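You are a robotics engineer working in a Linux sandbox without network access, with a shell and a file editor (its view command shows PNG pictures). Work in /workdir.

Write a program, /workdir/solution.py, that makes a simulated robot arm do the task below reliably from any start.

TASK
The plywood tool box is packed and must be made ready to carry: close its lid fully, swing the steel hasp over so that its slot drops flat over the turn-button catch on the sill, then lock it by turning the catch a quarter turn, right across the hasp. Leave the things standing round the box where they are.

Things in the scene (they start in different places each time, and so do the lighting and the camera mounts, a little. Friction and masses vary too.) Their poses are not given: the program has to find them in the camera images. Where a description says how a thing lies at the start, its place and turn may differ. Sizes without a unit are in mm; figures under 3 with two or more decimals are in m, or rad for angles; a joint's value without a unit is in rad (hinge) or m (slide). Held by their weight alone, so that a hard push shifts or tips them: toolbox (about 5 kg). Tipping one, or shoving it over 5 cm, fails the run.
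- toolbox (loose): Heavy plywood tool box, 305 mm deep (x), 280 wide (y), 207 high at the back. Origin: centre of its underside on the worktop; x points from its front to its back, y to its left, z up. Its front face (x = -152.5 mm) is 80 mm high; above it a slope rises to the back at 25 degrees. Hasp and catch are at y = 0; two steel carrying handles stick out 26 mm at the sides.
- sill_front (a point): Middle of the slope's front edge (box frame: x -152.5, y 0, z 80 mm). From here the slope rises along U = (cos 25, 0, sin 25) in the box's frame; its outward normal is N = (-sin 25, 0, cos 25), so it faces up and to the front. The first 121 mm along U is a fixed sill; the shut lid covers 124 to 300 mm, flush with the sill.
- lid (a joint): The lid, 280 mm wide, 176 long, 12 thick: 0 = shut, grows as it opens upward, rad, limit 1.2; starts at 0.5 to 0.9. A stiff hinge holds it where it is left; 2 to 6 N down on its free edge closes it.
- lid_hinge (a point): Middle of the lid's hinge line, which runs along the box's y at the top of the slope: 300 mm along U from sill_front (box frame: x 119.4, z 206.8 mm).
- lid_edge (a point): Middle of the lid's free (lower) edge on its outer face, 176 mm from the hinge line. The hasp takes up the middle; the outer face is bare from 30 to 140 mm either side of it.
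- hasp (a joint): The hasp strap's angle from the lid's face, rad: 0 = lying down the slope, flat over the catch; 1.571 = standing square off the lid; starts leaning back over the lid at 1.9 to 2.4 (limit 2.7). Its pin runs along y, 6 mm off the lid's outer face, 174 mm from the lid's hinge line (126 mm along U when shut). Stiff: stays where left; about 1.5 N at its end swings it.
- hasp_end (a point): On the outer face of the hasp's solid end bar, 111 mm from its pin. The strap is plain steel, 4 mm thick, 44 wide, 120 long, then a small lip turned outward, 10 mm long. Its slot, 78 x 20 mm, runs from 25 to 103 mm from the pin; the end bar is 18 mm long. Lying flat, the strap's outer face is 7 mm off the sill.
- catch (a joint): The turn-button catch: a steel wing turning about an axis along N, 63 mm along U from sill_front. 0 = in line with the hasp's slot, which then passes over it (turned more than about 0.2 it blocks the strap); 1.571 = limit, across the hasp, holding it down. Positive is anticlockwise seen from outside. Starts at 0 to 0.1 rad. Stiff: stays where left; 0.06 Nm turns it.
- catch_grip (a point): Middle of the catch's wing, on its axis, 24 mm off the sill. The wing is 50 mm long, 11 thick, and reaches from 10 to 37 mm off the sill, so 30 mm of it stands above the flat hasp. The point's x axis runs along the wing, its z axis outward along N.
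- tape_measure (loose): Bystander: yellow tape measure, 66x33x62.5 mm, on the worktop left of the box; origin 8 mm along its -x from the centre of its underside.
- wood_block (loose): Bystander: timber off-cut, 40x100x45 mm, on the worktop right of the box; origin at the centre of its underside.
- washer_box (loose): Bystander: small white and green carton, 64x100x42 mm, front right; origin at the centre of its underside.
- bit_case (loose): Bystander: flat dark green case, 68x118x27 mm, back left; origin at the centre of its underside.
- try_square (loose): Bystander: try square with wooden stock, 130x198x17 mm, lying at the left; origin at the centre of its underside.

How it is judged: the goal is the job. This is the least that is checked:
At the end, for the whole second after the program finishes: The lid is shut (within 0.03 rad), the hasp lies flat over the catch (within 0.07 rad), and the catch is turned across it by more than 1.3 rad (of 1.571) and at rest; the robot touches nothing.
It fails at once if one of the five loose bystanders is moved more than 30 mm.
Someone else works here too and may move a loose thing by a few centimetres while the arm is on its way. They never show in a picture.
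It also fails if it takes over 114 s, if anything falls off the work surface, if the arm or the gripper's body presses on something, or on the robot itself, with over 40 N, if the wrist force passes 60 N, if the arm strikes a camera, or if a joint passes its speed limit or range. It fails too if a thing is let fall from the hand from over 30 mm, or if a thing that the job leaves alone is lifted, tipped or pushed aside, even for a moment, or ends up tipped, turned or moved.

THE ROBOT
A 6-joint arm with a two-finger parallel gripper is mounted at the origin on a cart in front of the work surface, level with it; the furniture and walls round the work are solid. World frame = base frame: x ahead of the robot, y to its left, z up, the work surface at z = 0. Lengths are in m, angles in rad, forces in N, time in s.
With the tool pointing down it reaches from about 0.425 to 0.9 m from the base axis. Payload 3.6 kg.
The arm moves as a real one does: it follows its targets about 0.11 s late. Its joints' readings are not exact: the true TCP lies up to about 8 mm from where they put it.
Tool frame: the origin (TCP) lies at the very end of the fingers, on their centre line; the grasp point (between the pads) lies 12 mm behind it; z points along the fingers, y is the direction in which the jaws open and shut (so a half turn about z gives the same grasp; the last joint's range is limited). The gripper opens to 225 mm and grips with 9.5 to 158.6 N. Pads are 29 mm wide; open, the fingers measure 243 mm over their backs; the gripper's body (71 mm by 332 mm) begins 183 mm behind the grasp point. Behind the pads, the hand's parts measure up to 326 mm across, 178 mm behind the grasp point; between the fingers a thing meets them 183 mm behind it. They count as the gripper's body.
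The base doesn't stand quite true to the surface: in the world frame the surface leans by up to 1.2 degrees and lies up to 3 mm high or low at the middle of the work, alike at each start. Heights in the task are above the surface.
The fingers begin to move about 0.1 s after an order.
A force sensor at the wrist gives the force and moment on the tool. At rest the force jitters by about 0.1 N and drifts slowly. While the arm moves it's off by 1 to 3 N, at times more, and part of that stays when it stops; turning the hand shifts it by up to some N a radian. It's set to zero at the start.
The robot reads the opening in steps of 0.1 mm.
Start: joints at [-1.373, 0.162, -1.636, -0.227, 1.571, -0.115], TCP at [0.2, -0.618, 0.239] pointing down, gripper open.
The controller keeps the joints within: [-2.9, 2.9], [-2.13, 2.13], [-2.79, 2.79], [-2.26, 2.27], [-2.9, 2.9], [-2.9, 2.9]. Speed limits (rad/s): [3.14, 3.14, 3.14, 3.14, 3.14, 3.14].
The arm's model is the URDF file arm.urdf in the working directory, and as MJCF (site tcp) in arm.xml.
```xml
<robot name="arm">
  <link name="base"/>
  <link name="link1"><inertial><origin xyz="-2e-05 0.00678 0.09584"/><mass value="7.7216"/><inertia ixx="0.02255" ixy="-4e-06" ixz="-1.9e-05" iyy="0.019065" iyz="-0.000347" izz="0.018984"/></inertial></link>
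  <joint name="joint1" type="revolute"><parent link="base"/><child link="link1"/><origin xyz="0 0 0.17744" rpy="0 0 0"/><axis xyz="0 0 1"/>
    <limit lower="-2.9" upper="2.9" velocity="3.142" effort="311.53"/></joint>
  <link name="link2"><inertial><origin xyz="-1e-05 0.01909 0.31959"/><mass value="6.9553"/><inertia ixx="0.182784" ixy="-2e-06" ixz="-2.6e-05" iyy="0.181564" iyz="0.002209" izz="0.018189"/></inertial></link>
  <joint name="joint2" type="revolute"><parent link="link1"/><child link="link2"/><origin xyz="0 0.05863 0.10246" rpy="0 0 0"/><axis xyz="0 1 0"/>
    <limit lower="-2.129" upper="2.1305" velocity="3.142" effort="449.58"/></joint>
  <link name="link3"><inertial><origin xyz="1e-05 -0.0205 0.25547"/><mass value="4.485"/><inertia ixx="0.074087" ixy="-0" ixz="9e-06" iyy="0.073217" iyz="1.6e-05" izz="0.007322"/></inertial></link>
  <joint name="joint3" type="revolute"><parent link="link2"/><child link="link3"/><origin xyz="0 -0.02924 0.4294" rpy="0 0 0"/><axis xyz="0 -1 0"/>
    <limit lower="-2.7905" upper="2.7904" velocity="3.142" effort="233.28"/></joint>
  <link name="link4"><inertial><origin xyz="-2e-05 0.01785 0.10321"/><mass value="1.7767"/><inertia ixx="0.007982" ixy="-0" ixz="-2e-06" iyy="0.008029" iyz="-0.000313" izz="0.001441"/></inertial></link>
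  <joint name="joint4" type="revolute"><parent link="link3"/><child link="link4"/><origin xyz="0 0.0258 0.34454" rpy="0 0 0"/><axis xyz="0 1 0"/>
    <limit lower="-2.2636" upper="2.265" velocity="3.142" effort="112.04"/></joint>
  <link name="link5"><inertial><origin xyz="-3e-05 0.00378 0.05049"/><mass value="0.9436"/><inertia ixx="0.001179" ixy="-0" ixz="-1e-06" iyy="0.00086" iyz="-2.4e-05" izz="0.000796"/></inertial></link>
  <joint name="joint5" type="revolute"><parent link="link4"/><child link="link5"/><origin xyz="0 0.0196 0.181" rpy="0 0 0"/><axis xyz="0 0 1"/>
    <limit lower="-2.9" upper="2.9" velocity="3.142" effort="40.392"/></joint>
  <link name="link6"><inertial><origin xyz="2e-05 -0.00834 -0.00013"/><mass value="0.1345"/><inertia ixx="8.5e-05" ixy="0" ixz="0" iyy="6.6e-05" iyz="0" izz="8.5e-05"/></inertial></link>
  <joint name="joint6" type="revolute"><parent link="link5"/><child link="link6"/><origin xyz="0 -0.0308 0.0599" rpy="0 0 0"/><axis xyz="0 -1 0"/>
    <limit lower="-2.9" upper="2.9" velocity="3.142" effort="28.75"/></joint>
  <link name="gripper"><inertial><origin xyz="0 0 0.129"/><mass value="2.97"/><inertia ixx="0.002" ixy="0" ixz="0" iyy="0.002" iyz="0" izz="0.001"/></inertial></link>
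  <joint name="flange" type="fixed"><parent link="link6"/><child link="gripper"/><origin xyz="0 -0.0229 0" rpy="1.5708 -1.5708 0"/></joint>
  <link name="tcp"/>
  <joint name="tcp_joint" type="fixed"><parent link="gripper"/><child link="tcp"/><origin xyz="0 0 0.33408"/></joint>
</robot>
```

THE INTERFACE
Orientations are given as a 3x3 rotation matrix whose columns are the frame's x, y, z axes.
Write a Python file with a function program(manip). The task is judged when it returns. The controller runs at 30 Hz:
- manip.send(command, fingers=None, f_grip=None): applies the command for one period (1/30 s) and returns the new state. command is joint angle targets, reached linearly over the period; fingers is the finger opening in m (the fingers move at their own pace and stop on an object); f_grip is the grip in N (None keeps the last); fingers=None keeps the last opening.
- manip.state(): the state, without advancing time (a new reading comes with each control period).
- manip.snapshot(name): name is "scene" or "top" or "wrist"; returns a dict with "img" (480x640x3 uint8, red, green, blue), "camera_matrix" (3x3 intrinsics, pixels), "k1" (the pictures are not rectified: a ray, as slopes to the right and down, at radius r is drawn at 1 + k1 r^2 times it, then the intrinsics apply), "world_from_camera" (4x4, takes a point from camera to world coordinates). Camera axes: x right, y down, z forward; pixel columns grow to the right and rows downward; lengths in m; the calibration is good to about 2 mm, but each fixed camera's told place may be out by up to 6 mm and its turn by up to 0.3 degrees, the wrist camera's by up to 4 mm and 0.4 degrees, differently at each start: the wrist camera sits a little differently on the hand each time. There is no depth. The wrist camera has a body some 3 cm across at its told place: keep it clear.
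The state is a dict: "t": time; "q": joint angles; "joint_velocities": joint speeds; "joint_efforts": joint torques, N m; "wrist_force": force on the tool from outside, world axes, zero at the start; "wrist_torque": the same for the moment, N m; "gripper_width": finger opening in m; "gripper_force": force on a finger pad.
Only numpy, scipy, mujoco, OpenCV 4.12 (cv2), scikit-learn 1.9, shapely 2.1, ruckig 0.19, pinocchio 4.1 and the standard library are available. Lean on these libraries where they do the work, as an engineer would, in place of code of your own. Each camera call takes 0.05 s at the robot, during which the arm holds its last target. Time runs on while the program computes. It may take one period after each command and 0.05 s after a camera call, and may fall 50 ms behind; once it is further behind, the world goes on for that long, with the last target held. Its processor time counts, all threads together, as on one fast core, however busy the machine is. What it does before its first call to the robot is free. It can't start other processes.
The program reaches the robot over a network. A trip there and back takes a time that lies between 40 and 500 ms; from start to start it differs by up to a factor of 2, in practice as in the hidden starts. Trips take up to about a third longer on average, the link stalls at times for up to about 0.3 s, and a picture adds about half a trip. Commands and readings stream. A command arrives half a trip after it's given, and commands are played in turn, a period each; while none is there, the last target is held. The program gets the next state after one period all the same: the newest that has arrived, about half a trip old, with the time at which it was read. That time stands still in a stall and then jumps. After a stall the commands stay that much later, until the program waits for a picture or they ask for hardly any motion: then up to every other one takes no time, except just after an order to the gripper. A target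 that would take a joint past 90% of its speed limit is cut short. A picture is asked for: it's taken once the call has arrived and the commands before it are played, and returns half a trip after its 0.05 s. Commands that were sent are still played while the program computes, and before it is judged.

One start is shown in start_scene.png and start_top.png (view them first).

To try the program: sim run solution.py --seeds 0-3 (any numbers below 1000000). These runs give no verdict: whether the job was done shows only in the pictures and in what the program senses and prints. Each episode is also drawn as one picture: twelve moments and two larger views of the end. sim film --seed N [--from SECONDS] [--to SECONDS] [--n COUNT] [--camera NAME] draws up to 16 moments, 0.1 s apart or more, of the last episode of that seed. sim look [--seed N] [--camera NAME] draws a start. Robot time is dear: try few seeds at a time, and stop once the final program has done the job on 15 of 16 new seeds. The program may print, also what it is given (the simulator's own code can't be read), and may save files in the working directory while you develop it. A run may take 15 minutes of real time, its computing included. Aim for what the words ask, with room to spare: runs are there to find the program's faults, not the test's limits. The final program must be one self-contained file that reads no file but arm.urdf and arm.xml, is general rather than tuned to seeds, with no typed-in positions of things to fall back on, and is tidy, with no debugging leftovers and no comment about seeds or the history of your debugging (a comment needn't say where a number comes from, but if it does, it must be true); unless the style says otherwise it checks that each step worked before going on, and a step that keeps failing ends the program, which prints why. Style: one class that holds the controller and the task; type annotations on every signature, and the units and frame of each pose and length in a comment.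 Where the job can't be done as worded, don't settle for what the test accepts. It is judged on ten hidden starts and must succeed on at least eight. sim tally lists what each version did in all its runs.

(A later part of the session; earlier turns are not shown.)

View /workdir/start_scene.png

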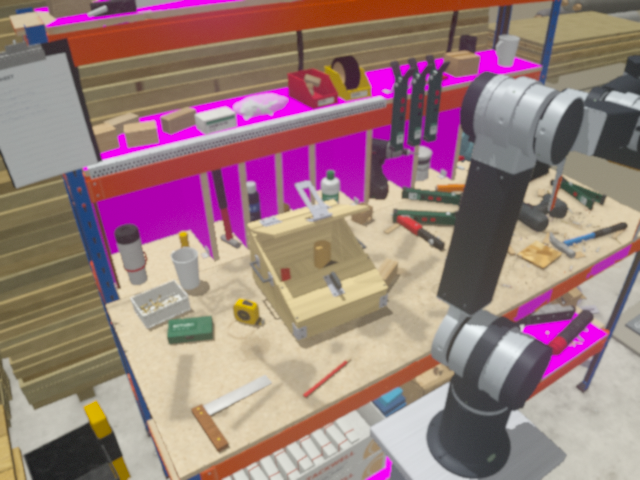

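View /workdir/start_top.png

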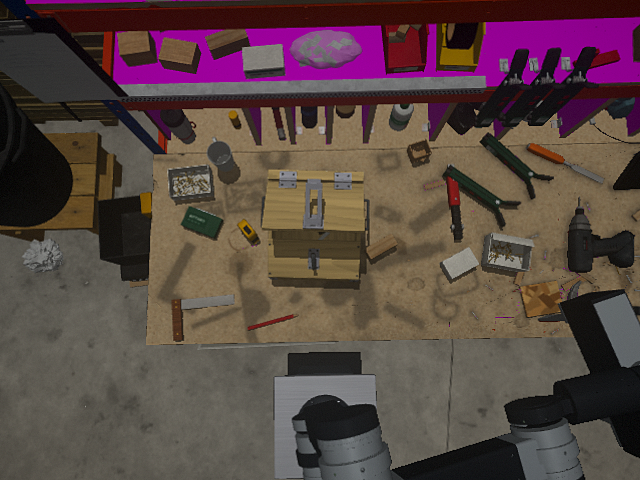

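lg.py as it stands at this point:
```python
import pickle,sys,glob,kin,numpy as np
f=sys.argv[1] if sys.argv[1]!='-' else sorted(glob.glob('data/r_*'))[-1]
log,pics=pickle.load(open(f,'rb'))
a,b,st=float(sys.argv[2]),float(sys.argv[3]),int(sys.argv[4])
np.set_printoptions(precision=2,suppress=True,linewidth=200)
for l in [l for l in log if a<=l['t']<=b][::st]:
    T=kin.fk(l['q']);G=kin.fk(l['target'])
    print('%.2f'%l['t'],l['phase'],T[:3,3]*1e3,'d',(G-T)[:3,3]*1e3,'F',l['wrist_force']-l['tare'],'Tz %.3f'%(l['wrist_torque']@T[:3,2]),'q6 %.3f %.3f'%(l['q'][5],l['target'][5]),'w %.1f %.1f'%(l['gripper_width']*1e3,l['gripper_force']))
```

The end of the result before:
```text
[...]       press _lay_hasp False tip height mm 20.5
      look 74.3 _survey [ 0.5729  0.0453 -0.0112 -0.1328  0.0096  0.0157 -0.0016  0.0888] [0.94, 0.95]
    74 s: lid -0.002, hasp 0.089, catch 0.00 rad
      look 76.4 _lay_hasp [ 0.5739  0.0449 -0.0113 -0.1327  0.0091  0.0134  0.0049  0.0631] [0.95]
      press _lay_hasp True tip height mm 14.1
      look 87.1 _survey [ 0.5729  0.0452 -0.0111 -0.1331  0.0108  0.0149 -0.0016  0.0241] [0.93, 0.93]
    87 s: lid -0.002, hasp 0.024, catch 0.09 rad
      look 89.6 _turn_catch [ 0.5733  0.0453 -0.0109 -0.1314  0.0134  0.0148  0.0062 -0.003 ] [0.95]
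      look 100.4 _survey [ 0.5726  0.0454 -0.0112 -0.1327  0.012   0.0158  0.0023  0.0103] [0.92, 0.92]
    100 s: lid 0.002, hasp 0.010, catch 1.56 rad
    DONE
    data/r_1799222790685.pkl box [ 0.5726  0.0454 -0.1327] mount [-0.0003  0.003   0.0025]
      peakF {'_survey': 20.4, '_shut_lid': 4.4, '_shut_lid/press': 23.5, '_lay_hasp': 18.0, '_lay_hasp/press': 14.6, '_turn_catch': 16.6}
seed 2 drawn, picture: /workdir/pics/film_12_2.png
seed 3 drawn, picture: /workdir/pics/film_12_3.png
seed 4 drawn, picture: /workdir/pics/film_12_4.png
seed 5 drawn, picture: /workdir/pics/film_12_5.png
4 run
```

```bash
cd /workdir; python lg.py data/r_1799222790685.pkl 26 33.3 4; echo; python lg.py data/r_1799222790685.pkl 52 72 20; sim film --seed 5 --from 27 --to 33 --n 12 --camera wrist
```

```bash
cd /workdir; python lg.py data/r_1799222754770.pkl 26 36 5; python lg.py data/r_1799222754770.pkl 43 49 5
```

```text
26.00 _lay_hasp [639.35  31.09 220.68] d [-11.54   1.7    2.36] F [0.3  0.14 0.58] Tz -0.131 q6 0.072 0.074 w 20.0 0.0
26.14 _lay_hasp [635.72  31.32 218.72] d [-15.46   2.52   4.93] F [-0.52  0.31 -0.06] Tz -0.135 q6 0.072 0.075 w 20.0 0.0
26.27 _lay_hasp [632.05  31.54 220.59] d [-20.89   3.56   3.79] F [ 0.54  0.52 -0.01] Tz -0.111 q6 0.072 0.076 w 20.0 0.0
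26.41 _lay_hasp [625.88  31.93 222.83] d [-25.25   4.65   2.4 ] F [ 0.99  0.02 -0.39] Tz -0.141 q6 0.072 0.078 w 20.0 0.0
26.54 _lay_hasp [618.45  32.49 224.69] d [-29.59   5.72   1.49] F [ 1.22 -0.   -0.25] Tz -0.136 q6 0.072 0.080 w 20.0 0.0
26.67 _lay_hasp [609.63  34.31 225.88] d [-33.62   5.68   1.33] F [0.85 1.02 1.1 ] Tz -0.162 q6 0.072 0.082 w 20.0 0.0
26.80 _lay_hasp [597.97  36.65 226.16] d [-35.69   5.25   2.16] F [-1.52 -0.59 -0.49] Tz -0.130 q6 0.076 0.084 w 20.0 0.0
26.91 _lay_hasp [588.52  38.4  226.68] d [-40.64   5.51   2.8 ] F [0.89 0.68 0.06] Tz -0.123 q6 0.078 0.087 w 20.0 0.1
27.07 _lay_hasp [573.09  40.89 227.95] d [-40.05   5.07   0.98] F [ 2.34 -1.9   0.9 ] Tz -0.123 q6 0.082 0.090 w 20.0 0.4
27.21 _lay_hasp [558.93  43.1  228.64] d [-40.66   4.93  -2.93] F [0.42 1.03 0.42] Tz -0.137 q6 0.084 0.093 w 20.0 0.3
27.35 _lay_hasp [543.55  45.43 229.61] d [-39.84   4.66  -8.04] F [ 1.06  1.71 -0.54] Tz -0.142 q6 0.087 0.096 w 20.0 0.3
27.48 _lay_hasp [528.72  47.01 228.2 ] d [-38.86   5.07 -12.09] F [2.4  0.39 0.43] Tz -0.136 q6 0.090 0.099 w 20.0 0.4
27.62 _lay_hasp [513.83  48.87 224.51] d [-36.41   5.04 -15.74] F [ 1.13 -0.99  0.6 ] Tz -0.137 q6 0.094 0.103 w 20.0 0.3
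27.74 _lay_hasp [499.75  50.71 219.91] d [-33.23   4.84 -19.61] F [ 0.96 -0.7   1.74] Tz -0.130 q6 0.097 0.106 w 20.0 0.3
27.88 _lay_hasp [484.68  52.66 212.53] d [-27.15   4.29 -21.52] F [ 0.34  0.27 -1.02] Tz -0.115 q6 0.100 0.109 w 20.0 0.2
28.02 _lay_hasp [473.05  54.47 205.41] d [-22.74   3.64 -23.8 ] F [0.62 0.04 1.61] Tz -0.133 q6 0.103 0.111 w 20.0 0.2
28.13 _lay_hasp [464.4   55.83 198.13] d [-19.66   3.22 -25.53] F [0.56 0.02 1.37] Tz -0.130 q6 0.106 0.113 w 20.0 0.2
28.27 _lay_hasp [455.62  57.17 188.59] d [-15.04   2.6  -24.19] F [11.2   0.49 -6.54] Tz -0.007 q6 0.109 0.115 w 20.0 4.6
28.42 _lay_hasp [449.36  58.18 179.65] d [-11.67   2.12 -22.32] F [14.16 -0.91 -4.46] Tz 0.013 q6 0.112 0.116 w 20.0 4.9
28.54 _lay_hasp [444.64  58.79 171.57] d [ -8.82   1.87 -19.88] F [12.24 -0.99 -3.43] Tz -0.012 q6 0.114 0.117 w 20.0 4.5
28.68 _lay_hasp [440.89  59.34 164.12] d [ -6.26   1.57 -16.44] F [11.42 -2.23 -2.93] Tz -0.023 q6 0.115 0.117 w 20.0 4.5
28.82 _lay_hasp [438.87  59.72 159.4 ] d [ -4.91   1.32 -13.96] F [11.3  -1.99 -1.68] Tz -0.019 q6 0.117 0.118 w 20.0 4.5
28.94 _lay_hasp [437.68  59.97 155.33] d [ -3.88   1.1  -10.41] F [12.54 -2.42 -2.01] Tz -0.012 q6 0.117 0.118 w 20.0 4.6
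29.07 _lay_hasp [436.68  60.19 151.86] d [-2.88  0.88 -6.93] F [12.75 -2.33 -2.12] Tz -0.028 q6 0.118 0.118 w 20.0 4.6
29.19 _lay_hasp [436.23  60.28 150.19] d [-2.43  0.79 -5.26] F [12.53 -2.24 -1.14] Tz -0.009 q6 0.118 0.118 w 20.0 4.6
29.33 _lay_hasp [436.12  60.31 149.71] d [-2.32  0.76 -4.79] F [12.78 -1.99 -0.66] Tz -0.006 q6 0.118 0.118 w 20.0 4.5
29.48 _lay_hasp [436.13  60.31 149.69] d [-2.32  0.76 -4.76] F [12.74 -2.23 -0.66] Tz -0.016 q6 0.118 0.118 w 20.0 4.5
29.60 _lay_hasp [436.11  60.31 149.68] d [-2.31  0.75 -4.75] F [12.8  -2.17 -0.6 ] Tz 0.001 q6 0.118 0.118 w 20.0 4.5
29.73 _lay_hasp [436.13  60.31 149.69] d [-2.33  0.75 -4.76] F [12.78 -2.2  -0.63] Tz -0.007 q6 0.118 0.118 w 20.0 4.5
29.87 _lay_hasp [436.13  60.31 149.68] d [-2.32  0.76 -4.76] F [12.69 -2.13 -0.68] Tz -0.018 q6 0.118 0.118 w 20.0 4.5
30.02 _lay_hasp [436.12  60.31 149.68] d [-2.32  0.75 -4.76] F [12.73 -2.11 -0.75] Tz -0.001 q6 0.118 0.118 w 20.0 4.5
30.15 _lay_hasp [436.12  60.31 149.68] d [-2.32  0.76 -4.76] F [12.73 -2.07 -0.69] Tz -0.012 q6 0.118 0.118 w 20.0 4.5
30.27 _lay_hasp [436.13  60.31 149.69] d [-2.33  0.76 -4.76] F [12.78 -2.07 -0.54] Tz -0.015 q6 0.118 0.118 w 20.0 4.5
30.40 _lay_hasp [436.13  60.32 149.69] d [-2.33  0.75 -4.77] F [12.84 -2.02 -0.81] Tz -0.014 q6 0.118 0.118 w 20.0 4.5
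30.54 _lay_hasp [436.13  60.31 149.69] d [-2.32  0.76 -4.76] F [12.89 -1.99 -0.64] Tz -0.001 q6 0.118 0.118 w 20.0 4.5
30.68 _lay_hasp [436.12  60.31 149.67] d [-2.32  0.76 -4.75] F [12.84 -2.13 -0.71] Tz -0.014 q6 0.118 0.118 w 20.0 4.5
30.81 _lay_hasp [436.13  60.31 149.69] d [-2.33  0.76 -4.76] F [12.86 -2.04 -0.62] Tz -0.016 q6 0.118 0.118 w 20.0 4.5
30.93 _lay_hasp [436.12  60.31 149.68] d [-2.32  0.76 -4.76] F [12.75 -2.11 -0.72] Tz -0.010 q6 0.118 0.118 w 20.0 4.5
31.08 _lay_hasp [436.11  60.31 149.68] d [-2.31  0.75 -4.75] F [12.81 -2.07 -0.84] Tz -0.001 q6 0.118 0.118 w 20.0 4.5
31.19 _lay_hasp [436.13  60.31 149.69] d [-2.33  0.76 -4.76] F [12.72 -2.11 -0.65] Tz 0.001 q6 0.118 0.118 w 20.0 4.5
31.34 _lay_hasp [436.13  60.31 149.69] d [-2.33  0.76 -4.76] F [12.83 -2.1  -0.66] Tz -0.016 q6 0.118 0.118 w 20.0 4.5
31.90 _lay_hasp [436.12  60.31 149.68] d [-2.37  0.78 -4.57] F [12.86 -2.07 -0.67] Tz 0.003 q6 0.118 0.118 w 20.0 4.5
32.03 _lay_hasp [436.13  60.31 149.69] d [-2.82  1.   -3.17] F [12.85 -2.23 -0.69] Tz -0.015 q6 0.118 0.119 w 20.0 4.5
32.17 _lay_hasp [436.13  60.31 149.69] d [-3.7   1.43 -0.42] F [12.67 -2.16 -0.65] Tz 0.005 q6 0.118 0.120 w 20.0 4.5
32.27 _lay_hasp [436.12  60.31 149.68] d [-4.94  2.03  3.54] F [12.89 -2.1  -0.57] Tz -0.010 q6 0.118 0.122 w 20.0 4.5
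32.42 _lay_hasp [434.73  60.54 148.85] d [-3.41  1.6   1.28] F [13.47 -1.44 -1.21] Tz -0.018 q6 0.120 0.122 w 20.0 4.8
32.56 _lay_hasp [430.98  61.18 148.38] d [ 4.83 -0.8   1.08] F [ 9.97 -1.65 -1.81] Tz -0.026 q6 0.121 0.118 w 20.0 3.5
32.68 _survey [429.79  61.71 149.89] d [ 6.02 -1.33 -0.43] F [ 5.81 -1.96  1.49] Tz -0.078 q6 0.122 0.118 w 20.0 2.2
32.81 _survey [431.93  61.71 151.34] d [ 3.89 -1.33 -1.88] F [ 0.25 -0.14  0.38] Tz -0.132 q6 0.123 0.118 w 20.0 0.0
32.96 _survey [435.76  61.67 151.54] d [ 0.05 -1.3  -2.08] F [ 0.34  0.28 -0.26] Tz -0.147 q6 0.123 0.118 w 20.0 0.0
33.10 _survey [435.81  61.67 150.48] d [ 0.   -1.3  -1.03] F [ 0.24 -0.03 -0.24] Tz -0.139 q6 0.123 0.118 w 20.0 0.0
33.23 _survey [435.75  61.26 149.92] d [ 0.06 -0.89 -0.46] F [ 0.17  0.18 -0.02] Tz -0.135 q6 0.122 0.118 w 20.0 0.0

52.01 _lay_hasp [431.99  62.82 175.6 ] d [ 1.79 -1.04 -9.38] F [-0.55 -0.14 -0.81] Tz -0.143 q6 0.124 0.120 w 20.0 0.0
52.66 _lay_hasp [431.84  62.11 160.07] d [ -4.53   0.87 -14.69] F [-0.1  -0.24 -0.13] Tz -0.129 q6 0.122 0.123 w 20.0 0.0
53.34 _lay_hasp [425.32  62.17 132.02] d [ -1.71   1.84 -20.13] F [12.37 -0.61  0.86] Tz 0.017 q6 0.122 0.126 w 20.0 4.4
54.00 _lay_hasp [428.79  62.13 103.92] d [-1.81  1.68 -7.91] F [13.41 -1.21  3.68] Tz 0.017 q6 0.122 0.125 w 20.0 4.8
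54.66 _lay_hasp/press [430.25  62.09  98.78] d [-3.28  1.72 -2.76] F [12.95 -1.9   4.82] Tz 0.015 q6 0.122 0.125 w 20.0 4.8
55.33 _lay_hasp/press [430.26  62.09  98.78] d [-3.29  1.72 -2.76] F [13.05 -1.78  4.69] Tz 0.021 q6 0.122 0.125 w 20.0 4.8
56.01 _lay_hasp/press [430.27  62.08  98.78] d [-3.29  1.72 -2.76] F [12.92 -1.73  4.77] Tz 0.034 q6 0.122 0.125 w 20.0 4.8
56.67 _lay_hasp/press [430.26  62.09  98.77] d [-3.28  1.72 -2.76] F [12.96 -1.83  4.73] Tz 0.027 q6 0.122 0.125 w 20.0 4.8
57.33 _lay_hasp/press [430.25  62.09  98.76] d [-3.27  1.72 -2.75] F [12.9  -1.83  4.67] Tz 0.026 q6 0.122 0.125 w 20.0 4.8
58.01 _lay_hasp/press [430.25  62.09  98.77] d [-3.28  1.72 -2.75] F [13.   -1.82  4.73] Tz 0.019 q6 0.122 0.125 w 20.0 4.8
58.67 _lay_hasp/press [430.26  62.09  98.78] d [-3.29  1.71 -2.76] F [12.95 -1.65  4.76] Tz 0.036 q6 0.122 0.125 w 20.0 4.8
59.33 _lay_hasp/press [430.27  62.09  98.78] d [-3.29  1.71 -2.76] F [12.94 -1.84  4.81] Tz 0.024 q6 0.122 0.125 w 20.0 4.8
60.01 _lay_hasp/press [430.26  62.09  98.77] d [-3.28  1.72 -2.75] F [12.98 -1.72  4.75] Tz 0.016 q6 0.122 0.125 w 20.0 4.8
60.68 _lay_hasp/press [430.25  62.09  98.77] d [-3.28  1.71 -2.75] F [12.96 -1.82  4.82] Tz 0.033 q6 0.122 0.125 w 20.0 4.8
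61.33 _lay_hasp/press [430.27  62.08  98.78] d [-3.29  1.72 -2.76] F [12.98 -1.83  4.86] Tz 0.026 q6 0.122 0.125 w 20.0 4.8
62.01 _lay_hasp/press [430.26  62.09  98.77] d [-3.28  1.72 -2.75] F [12.91 -1.73  4.75] Tz 0.021 q6 0.122 0.125 w 20.0 4.8
62.68 _lay_hasp/press [430.26  62.08  98.77] d [-3.28  1.72 -2.75] F [12.97 -1.7   4.7 ] Tz 0.023 q6 0.122 0.125 w 20.0 4.8
63.34 _lay_hasp/press [430.26  62.09  98.77] d [-3.28  1.71 -2.75] F [12.86 -1.79  4.81] Tz 0.013 q6 0.122 0.125 w 20.0 4.8
64.02 _lay_hasp/press [430.27  62.09  98.78] d [-3.29  1.71 -2.76] F [12.93 -1.8   4.79] Tz 0.006 q6 0.122 0.125 w 20.0 4.8
64.68 _lay_hasp/press [430.27  62.08  98.78] d [-3.29  1.72 -2.76] F [12.91 -1.77  4.81] Tz 0.009 q6 0.122 0.125 w 20.0 4.8
65.35 _lay_hasp/press [430.26  62.09  98.77] d [-3.28  1.71 -2.75] F [12.9  -1.68  4.79] Tz 0.019 q6 0.122 0.125 w 20.0 4.8
66.01 _lay_hasp/press [430.26  62.09  98.77] d [-3.28  1.72 -2.76] F [12.89 -1.88  4.81] Tz 0.020 q6 0.122 0.125 w 20.0 4.8
66.67 _lay_hasp/press [430.26  62.09  98.77] d [-3.28  1.71 -2.75] F [12.93 -1.75  4.83] Tz 0.031 q6 0.122 0.125 w 20.0 4.8
67.34 _lay_hasp/press [430.26  62.09  98.77] d [-3.28  1.71 -2.75] F [12.77 -1.73  4.77] Tz 0.023 q6 0.122 0.125 w 20.0 4.8
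68.01 _lay_hasp/press [430.26  62.09  98.78] d [-3.29  1.71 -2.76] F [13.04 -1.68  4.72] Tz 0.021 q6 0.122 0.125 w 20.0 4.8
68.67 _lay_hasp/press [430.26  62.09  98.77] d [-3.28  1.72 -2.75] F [12.89 -1.72  4.78] Tz 0.040 q6 0.122 0.125 w 20.0 4.8
69.34 _survey [430.26  62.09  98.77] d [-3.29  1.71 -2.76] F [12.95 -1.74  4.77] Tz 0.018 q6 0.122 0.125 w 20.0 4.8
70.01 _survey [430.26  62.09  98.77] d [-3.28  1.72 -2.75] F [12.93 -1.75  4.81] Tz 0.005 q6 0.122 0.125 w 20.0 4.8
70.67 _survey [430.26  62.1   98.78] d [-3.29  1.71 -2.76] F [12.99 -1.81  4.73] Tz 0.017 q6 0.122 0.125 w 20.0 4.8
71.34 _survey [430.26  62.09  98.78] d [-3.28  1.72 -2.76] F [13.   -1.6   4.58] Tz 0.025 q6 0.122 0.125 w 20.0 4.8
picture: /workdir/pics/part_0_5.png
```

```text
26.02 _lay_hasp [677.04  26.16 225.44] d [-1.47  0.2  -3.68] F [ 0.28 -0.2   0.14] Tz -0.036 q6 0.109 0.109 w 20.0 0.0
26.18 _lay_hasp [677.55  26.01 221.83] d [-6.84  1.21  0.33] F [ 0.51 -0.07 -0.11] Tz -0.037 q6 0.108 0.110 w 20.0 0.0
26.35 _lay_hasp [675.79  26.11 219.41] d [-12.66   2.45   3.36] F [-0.21  0.46  0.12] Tz -0.044 q6 0.108 0.111 w 20.0 0.0
26.48 _lay_hasp [671.92  26.36 217.98] d [-18.91   4.     5.61] F [-0.27  0.17 -0.38] Tz -0.036 q6 0.108 0.113 w 20.0 0.0
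26.68 _lay_hasp [664.5   26.82 221.18] d [-23.93   5.73   3.42] F [1.44 0.16 0.09] Tz -0.033 q6 0.108 0.116 w 20.0 0.0
26.85 _lay_hasp [654.26  28.55 223.11] d [-28.13   6.57   2.66] F [ 0.57  0.12 -0.1 ] Tz -0.038 q6 0.108 0.119 w 20.0 0.0
27.02 _lay_hasp [642.16  31.83 224.55] d [-32.14   6.14   2.53] F [ 0.53 -0.02 -0.04] Tz -0.041 q6 0.113 0.122 w 20.0 0.0
27.18 _lay_hasp [628.5   35.11 226.3 ] d [-35.88   5.95   2.19] F [-0.26  1.11 -0.71] Tz -0.059 q6 0.117 0.126 w 20.0 0.0
27.35 _lay_hasp [613.82  38.27 228.69] d [-39.48   6.01   0.27] F [2.76 0.07 0.49] Tz -0.051 q6 0.121 0.131 w 20.0 0.3
27.52 _lay_hasp [595.56  41.43 229.23] d [-39.61   6.12  -3.94] F [ 0.97 -0.05 -0.24] Tz -0.040 q6 0.126 0.136 w 20.0 0.3
27.68 _lay_hasp [577.87  44.1  229.55] d [-39.96   6.69  -9.48] F [ 0.2  -0.76  0.14] Tz -0.043 q6 0.130 0.141 w 20.0 0.3
27.85 _lay_hasp [557.29  47.41 225.29] d [-35.97   6.4  -13.04] F [ 1.66 -0.92  0.82] Tz -0.032 q6 0.135 0.147 w 20.0 0.4
28.02 _lay_hasp [538.16  50.53 219.09] d [-31.06   5.94 -17.05] F [ 0.17 -0.1  -0.02] Tz -0.036 q6 0.141 0.152 w 20.0 0.3
28.18 _lay_hasp [523.26  53.38 213.02] d [-27.68   5.3  -22.42] F [-0.41  0.6   0.44] Tz -0.026 q6 0.146 0.157 w 20.0 0.3
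28.35 _lay_hasp [508.34  56.21 202.96] d [-21.45   4.2  -24.08] F [ 0.33 -1.53  0.67] Tz -0.042 q6 0.151 0.160 w 20.0 0.2
28.52 _lay_hasp [496.7   58.46 191.71] d [-16.05   3.23 -23.76] F [-0.18 -0.31 -0.43] Tz -0.039 q6 0.156 0.163 w 20.0 0.2
28.68 _lay_hasp [488.78  59.77 181.27] d [-12.25   2.8  -22.72] F [ 6.86 -2.08 -1.35] Tz 0.042 q6 0.160 0.165 w 20.0 2.7
28.85 _lay_hasp [481.55  61.27 169.71] d [ -7.53   1.86 -18.44] F [ 4.22 -0.5  -1.69] Tz -0.004 q6 0.163 0.166 w 20.0 1.5
29.02 _lay_hasp [477.7   62.38 162.28] d [ -5.09   1.08 -15.75] F [ 2.66 -0.04  0.82] Tz -0.001 q6 0.165 0.167 w 20.0 1.0
29.18 _lay_hasp [474.83  63.08 154.02] d [-2.8   0.52 -9.45] F [ 3.58 -0.36  0.83] Tz 0.005 q6 0.166 0.167 w 20.0 1.1
29.35 _lay_hasp [472.55  63.54 147.4 ] d [-0.54  0.06 -2.89] F [-0.18 -0.55 -0.15] Tz -0.025 q6 0.167 0.167 w 20.0 0.1
29.51 _lay_hasp [471.98  63.7  144.88] d [ 0.03 -0.1  -0.37] F [ 0.3  -0.36 -0.2 ] Tz -0.035 q6 0.167 0.167 w 20.0 0.1
30.09 _lay_hasp [472.    63.71 144.5 ] d [ 0.02 -0.08 -0.2 ] F [ 0.12 -0.32  0.2 ] Tz -0.048 q6 0.167 0.168 w 20.0 0.1
30.26 _lay_hasp [471.99  63.51 144.49] d [ 0.06  0.4  -2.54] F [0.15 0.18 0.19] Tz -0.050 q6 0.167 0.169 w 20.0 0.1
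30.43 _lay_hasp [472.24  63.5  144.53] d [-0.12  0.95 -7.28] F [0.95 0.04 1.24] Tz -0.056 q6 0.168 0.171 w 20.0 0.1
30.59 _lay_hasp [472.07  63.76 142.2 ] d [  0.13   1.44 -11.53] F [ 0.19 -0.32  1.06] Tz -0.026 q6 0.169 0.174 w 20.0 0.1
30.75 _lay_hasp [472.12  64.44 138.03] d [ -0.26   0.95 -15.4 ] F [-0.06 -0.53  1.37] Tz -0.038 q6 0.171 0.174 w 20.0 0.1
30.91 _lay_hasp [472.18  64.92 132.09] d [  0.24   0.49 -17.82] F [-0.07 -0.28  0.56] Tz -0.057 q6 0.173 0.174 w 20.0 0.1
31.08 _lay_hasp [471.96  65.31 123.95] d [  1.58   0.02 -17.46] F [ 0.83  0.33 -0.1 ] Tz -0.050 q6 0.174 0.174 w 20.0 0.1
31.25 _lay_hasp [472.29  65.38 115.59] d [  2.55  -0.18 -15.46] F [ 0.7  -0.4   1.14] Tz -0.055 q6 0.174 0.174 w 20.0 0.1
31.43 _lay_hasp [473.37  65.38 107.32] d [  2.58  -0.32 -11.5 ] F [ 0.49  0.05 -0.16] Tz -0.046 q6 0.174 0.174 w 20.0 0.2
31.59 _lay_hasp [474.62  65.38 100.8 ] d [ 1.8  -0.37 -6.82] F [ 0.25 -0.64 -0.38] Tz -0.026 q6 0.174 0.173 w 20.0 0.2
31.76 _lay_hasp/press [475.74  65.38  96.28] d [ 0.7  -0.37 -2.36] F [0.03 0.08 0.36] Tz -0.040 q6 0.174 0.173 w 20.0 0.2
31.90 _lay_hasp/press [476.25  65.38  94.33] d [ 0.23 -0.37 -0.5 ] F [ 0.39 -0.28 -0.34] Tz -0.044 q6 0.174 0.173 w 20.0 0.2
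32.09 _lay_hasp/press [476.39  65.39  93.96] d [ 0.29 -0.41 -0.58] F [ 0.17 -0.25  0.68] Tz -0.054 q6 0.174 0.173 w 20.0 0.2
32.25 _lay_hasp/press [476.41  65.38  93.98] d [ 0.37 -0.42 -0.8 ] F [ 0.18 -0.39  0.54] Tz -0.031 q6 0.174 0.173 w 20.0 0.2
32.42 _lay_hasp/press [476.88  65.38  93.67] d [ 0.02 -0.44 -0.75] F [-0.37 -0.01  0.24] Tz -0.029 q6 0.174 0.173 w 20.0 0.1
32.58 _lay_hasp/press [476.58  65.39  93.08] d [ 0.52 -0.48 -0.62] F [ 0.39 -0.09  0.42] Tz -0.036 q6 0.174 0.173 w 20.0 0.2
32.76 _lay_hasp/press [476.72  65.39  92.89] d [ 0.45 -0.49 -0.59] F [0.31 0.09 0.6 ] Tz -0.051 q6 0.174 0.173 w 20.0 0.2
32.92 _lay_hasp/press [476.96  65.13  92.46] d [ 0.42 -0.26 -0.61] F [-0.16 -0.05  0.07] Tz -0.057 q6 0.174 0.173 w 20.0 0.1
33.09 _lay_hasp/press [477.11  64.86  92.25] d [ 0.43 -0.   -0.74] F [-0.3   0.12  0.48] Tz -0.059 q6 0.174 0.173 w 20.0 0.1
33.23 _lay_hasp/press [477.29  64.77  91.94] d [ 0.38  0.07 -0.71] F [-0.12 -0.02  0.43] Tz -0.048 q6 0.174 0.173 w 20.0 0.1
33.42 _lay_hasp/press [477.51  64.74  91.54] d [ 0.36  0.06 -0.77] F [-1.21  0.5   1.54] Tz -0.054 q6 0.174 0.173 w 20.0 0.9
33.58 _lay_hasp/press [477.64  64.75  91.31] d [ 0.34  0.04 -0.79] F [-2.85  0.8   3.49] Tz -0.077 q6 0.173 0.173 w 20.0 1.9
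33.75 _lay_hasp/press [477.84  64.75  90.93] d [-0.19  0.08  0.34] F [-6.55  0.99  7.95] Tz -0.109 q6 0.173 0.173 w 20.0 4.4
33.84 _lay_hasp/press [477.9   64.76  90.79] d [-1.29  0.23  2.75] F [-7.93  1.09  9.64] Tz -0.117 q6 0.173 0.173 w 20.0 5.4
34.09 _survey [477.99  64.76  90.66] d [-1.59  0.26  3.34] F [-9.9   1.14 11.57] Tz -0.124 q6 0.173 0.173 w 20.0 6.5
34.24 _survey [477.98  64.75  90.65] d [-1.58  0.26  3.35] F [-9.75  0.99 11.64] Tz -0.129 q6 0.173 0.173 w 20.0 6.5
34.42 _survey [477.18  64.74  91.17] d [-0.78  0.28  2.83] F [1.96 0.22 4.19] Tz -0.010 q6 0.173 0.173 w 20.0 2.0
34.58 _survey [475.48  64.73  91.14] d [0.92 0.29 2.86] F [ 2.16 -0.14  2.62] Tz 0.000 q6 0.173 0.173 w 20.0 1.0
34.76 _survey [474.54  64.72  91.48] d [1.87 0.29 2.52] F [ 0.13 -0.01 -0.33] Tz -0.038 q6 0.173 0.173 w 20.0 0.0
34.92 _survey [474.45  64.71  91.99] d [1.95 0.3  2.01] F [ 0.15 -0.15 -0.1 ] Tz -0.039 q6 0.173 0.173 w 20.0 0.0
35.08 _survey [475.13  64.73  92.81] d [1.28 0.29 1.18] F [ 0.24 -0.07  0.03] Tz -0.033 q6 0.173 0.173 w 20.0 0.0
35.25 _survey [476.07  64.73  93.69] d [0.28 0.29 0.68] F [ 0.32 -0.17  0.08] Tz -0.066 q6 0.173 0.173 w 20.0 0.0
35.41 _survey [476.37  64.73  93.95] d [-1.87  0.62 12.8 ] F [-0.16 -0.13 -0.09] Tz -0.056 q6 0.173 0.174 w 20.0 0.0
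35.57 _survey [476.05  64.72  94.37] d [-5.6   1.34 39.63] F [ 0.5  -0.08 -1.63] Tz -0.048 q6 0.173 0.176 w 20.0 0.0
35.76 _survey [474.02  64.73 107.67] d [-8.88  2.27 61.99] F [ 0.89  1.27 -0.16] Tz -0.046 q6 0.173 0.178 w 20.0 0.0
35.92 _survey [470.96  64.72 131.05] d [-11.13   3.22  74.27] F [ 1.66 -1.37 -2.05] Tz -0.060 q6 0.173 0.181 w 20.0 0.0
43.01 _turn_catch [522.86  55.8  113.5 ] d [-0.04  0.4  -0.09] F [ 0.05 -0.06  0.14] Tz -0.069 q6 0.075 -0.018 w 16.1 0.0
43.17 _turn_catch [522.87  55.82 113.51] d [-0.05  0.37 -0.1 ] F [-0.16 -0.45  0.09] Tz -0.029 q6 0.070 -0.111 w 15.9 0.0
43.36 _turn_catch [522.87  56.11 113.49] d [-0.05  0.08 -0.08] F [ 0.11 -0.4   0.14] Tz -0.060 q6 -0.012 -0.204 w 15.9 0.0
43.52 _turn_catch [522.86  56.09 113.48] d [-0.04  0.1  -0.07] F [ 0.03 -1.03  0.02] Tz 0.007 q6 -0.104 -0.298 w 16.1 1.8
43.70 _turn_catch [522.86  56.03 113.49] d [-0.04  0.17 -0.07] F [-0.84 -2.91  1.44] Tz 0.017 q6 -0.199 -0.391 w 16.1 2.3
43.86 _turn_catch [522.87  56.   113.5 ] d [-0.05  0.2  -0.09] F [-0.58 -4.95  2.01] Tz 0.041 q6 -0.281 -0.484 w 16.1 2.6
44.03 _turn_catch [522.89  55.99 113.52] d [-0.07  0.2  -0.1 ] F [ 0.26 -4.79  4.28] Tz 0.047 q6 -0.379 -0.578 w 16.1 2.8
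44.20 _turn_catch [522.9   55.99 113.53] d [-0.08  0.2  -0.12] F [ 0.53 -5.6   5.53] Tz 0.023 q6 -0.472 -0.671 w 16.1 2.9
44.37 _turn_catch [522.91  55.99 113.54] d [-0.09  0.21 -0.12] F [ 0.61 -4.59  4.91] Tz 0.021 q6 -0.565 -0.764 w 16.1 3.0
44.53 _turn_catch [522.91  55.99 113.54] d [-0.09  0.21 -0.13] F [ 1.34 -4.81  5.12] Tz 0.013 q6 -0.658 -0.857 w 16.1 2.9
44.70 _turn_catch [522.91  55.99 113.54] d [-0.09  0.21 -0.12] F [ 1.68 -4.34  4.22] Tz 0.019 q6 -0.752 -0.951 w 16.1 2.8
44.87 _turn_catch [522.91  55.99 113.54] d [-0.09  0.21 -0.12] F [ 2.4  -3.64  3.24] Tz 0.032 q6 -0.845 -1.044 w 16.1 2.9
45.03 _turn_catch [523.02  55.76 113.63] d [-0.2   0.43 -0.21] F [ 3.05 -3.47  1.34] Tz 0.010 q6 -0.938 -1.137 w 16.1 2.5
45.20 _turn_catch [523.02  55.65 113.61] d [-0.2   0.55 -0.2 ] F [ 3.78 -3.29  1.73] Tz 0.011 q6 -1.032 -1.231 w 16.1 2.6
45.36 _turn_catch [523.04  55.64 113.64] d [-0.23  0.56 -0.23] F [ 5.86 -3.03  2.52] Tz 0.010 q6 -1.120 -1.305 w 16.1 3.1
45.53 _turn_catch [523.14  55.63 113.74] d [-0.32  0.57 -0.32] F [ 6.67 -3.93  0.37] Tz 0.007 q6 -1.218 -1.328 w 16.1 2.9
45.68 _turn_catch [523.16  55.63 113.76] d [-0.34  0.56 -0.35] F [ 7.36 -3.09  1.64] Tz 0.007 q6 -1.292 -1.350 w 16.1 3.4
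45.87 _turn_catch [523.16  55.64 113.76] d [-0.35  0.56 -0.35] F [ 7.91 -3.39  2.3 ] Tz 0.015 q6 -1.325 -1.373 w 16.1 3.5
46.00 _turn_catch [523.17  55.63 113.78] d [-0.35  0.56 -0.36] F [ 7.97 -3.01  2.44] Tz 0.023 q6 -1.343 -1.395 w 16.1 3.6
46.20 _turn_catch [523.17  55.62 113.77] d [-0.36  0.57 -0.36] F [ 7.86 -2.91  2.43] Tz 0.015 q6 -1.370 -1.418 w 16.1 3.8
46.37 _turn_catch [523.25  55.64 113.85] d [-0.43  0.55 -0.43] F [ 7.46 -2.51  0.69] Tz 0.007 q6 -1.392 -1.440 w 16.1 3.0
46.52 _turn_catch [523.26  55.66 113.86] d [-0.44  0.54 -0.44] F [ 8.09 -1.28  0.94] Tz -0.006 q6 -1.413 -1.463 w 16.1 3.1
46.70 _turn_catch [523.26  55.62 113.87] d [-0.45  0.57 -0.45] F [ 9.28 -3.16  0.67] Tz 0.063 q6 -1.437 -1.485 w 16.1 3.9
46.86 _turn_catch [523.28  55.64 113.89] d [-0.46  0.56 -0.47] F [ 9.89 -2.17  1.8 ] Tz 0.032 q6 -1.459 -1.508 w 16.1 4.0
47.02 _turn_catch [523.38  55.63 113.99] d [-0.56  0.57 -0.57] F [ 9.63 -2.88  0.45] Tz 0.056 q6 -1.480 -1.530 w 16.1 3.7
47.20 _turn_catch [523.4   55.62 114.01] d [-0.58  0.58 -0.6 ] F [ 9.84 -3.33  1.84] Tz 0.125 q6 -1.505 -1.553 w 16.2 5.4
47.36 _turn_catch [523.41  55.61 114.02] d [-0.39  0.38 -0.4 ] F [ 9.43 -3.    2.9 ] Tz 0.283 q6 -1.525 -1.550 w 16.2 9.3
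47.52 _turn_catch [523.4   55.56 114.02] d [ 0.    0.03 -0.  ] F [ 9.65 -5.49  2.32] Tz 0.352 q6 -1.548 -1.517 w 16.6 10.7
47.70 _turn_catch [523.44  55.51 114.04] d [-0.04  0.08 -0.02] F [ 6.78 -2.63  1.34] Tz 0.303 q6 -1.558 -1.517 w 16.8 10.7
47.86 _turn_catch [523.48  55.48 114.07] d [-0.08  0.11 -0.05] F [4.25 1.34 0.49] Tz 0.073 q6 -1.530 -1.517 w 16.5 4.8
48.02 _turn_catch [523.47  55.52 114.06] d [-0.07  0.07 -0.04] F [1.88 3.81 1.11] Tz -0.117 q6 -1.521 -1.517 w 34.2 0.0
48.20 _turn_catch [523.48  55.52 114.07] d [-0.08  0.07 -0.05] F [2.22 3.7  0.45] Tz -0.094 q6 -1.519 -1.517 w 39.8 0.0
48.36 _survey [523.46  55.52 114.05] d [-0.16  0.08  0.35] F [2.29 3.86 0.4 ] Tz -0.119 q6 -1.518 -1.517 w 40.0 0.0
48.53 _survey [523.47  55.52 114.06] d [-3.49  0.68 13.14] F [2.33 3.74 0.44] Tz -0.090 q6 -1.517 -1.515 w 40.0 0.0
48.69 _survey [523.46  55.53 114.05] d [-10.64   1.94  40.68] F [2.35 3.89 0.3 ] Tz -0.123 q6 -1.517 -1.512 w 40.0 0.0
48.87 _survey [515.87  55.57 118.98] d [-11.98   3.5   70.14] F [ 2.8   3.48 -2.97] Tz -0.114 q6 -1.516 -1.509 w 40.0 0.0
```

View /workdir/pics/part_0_5.png

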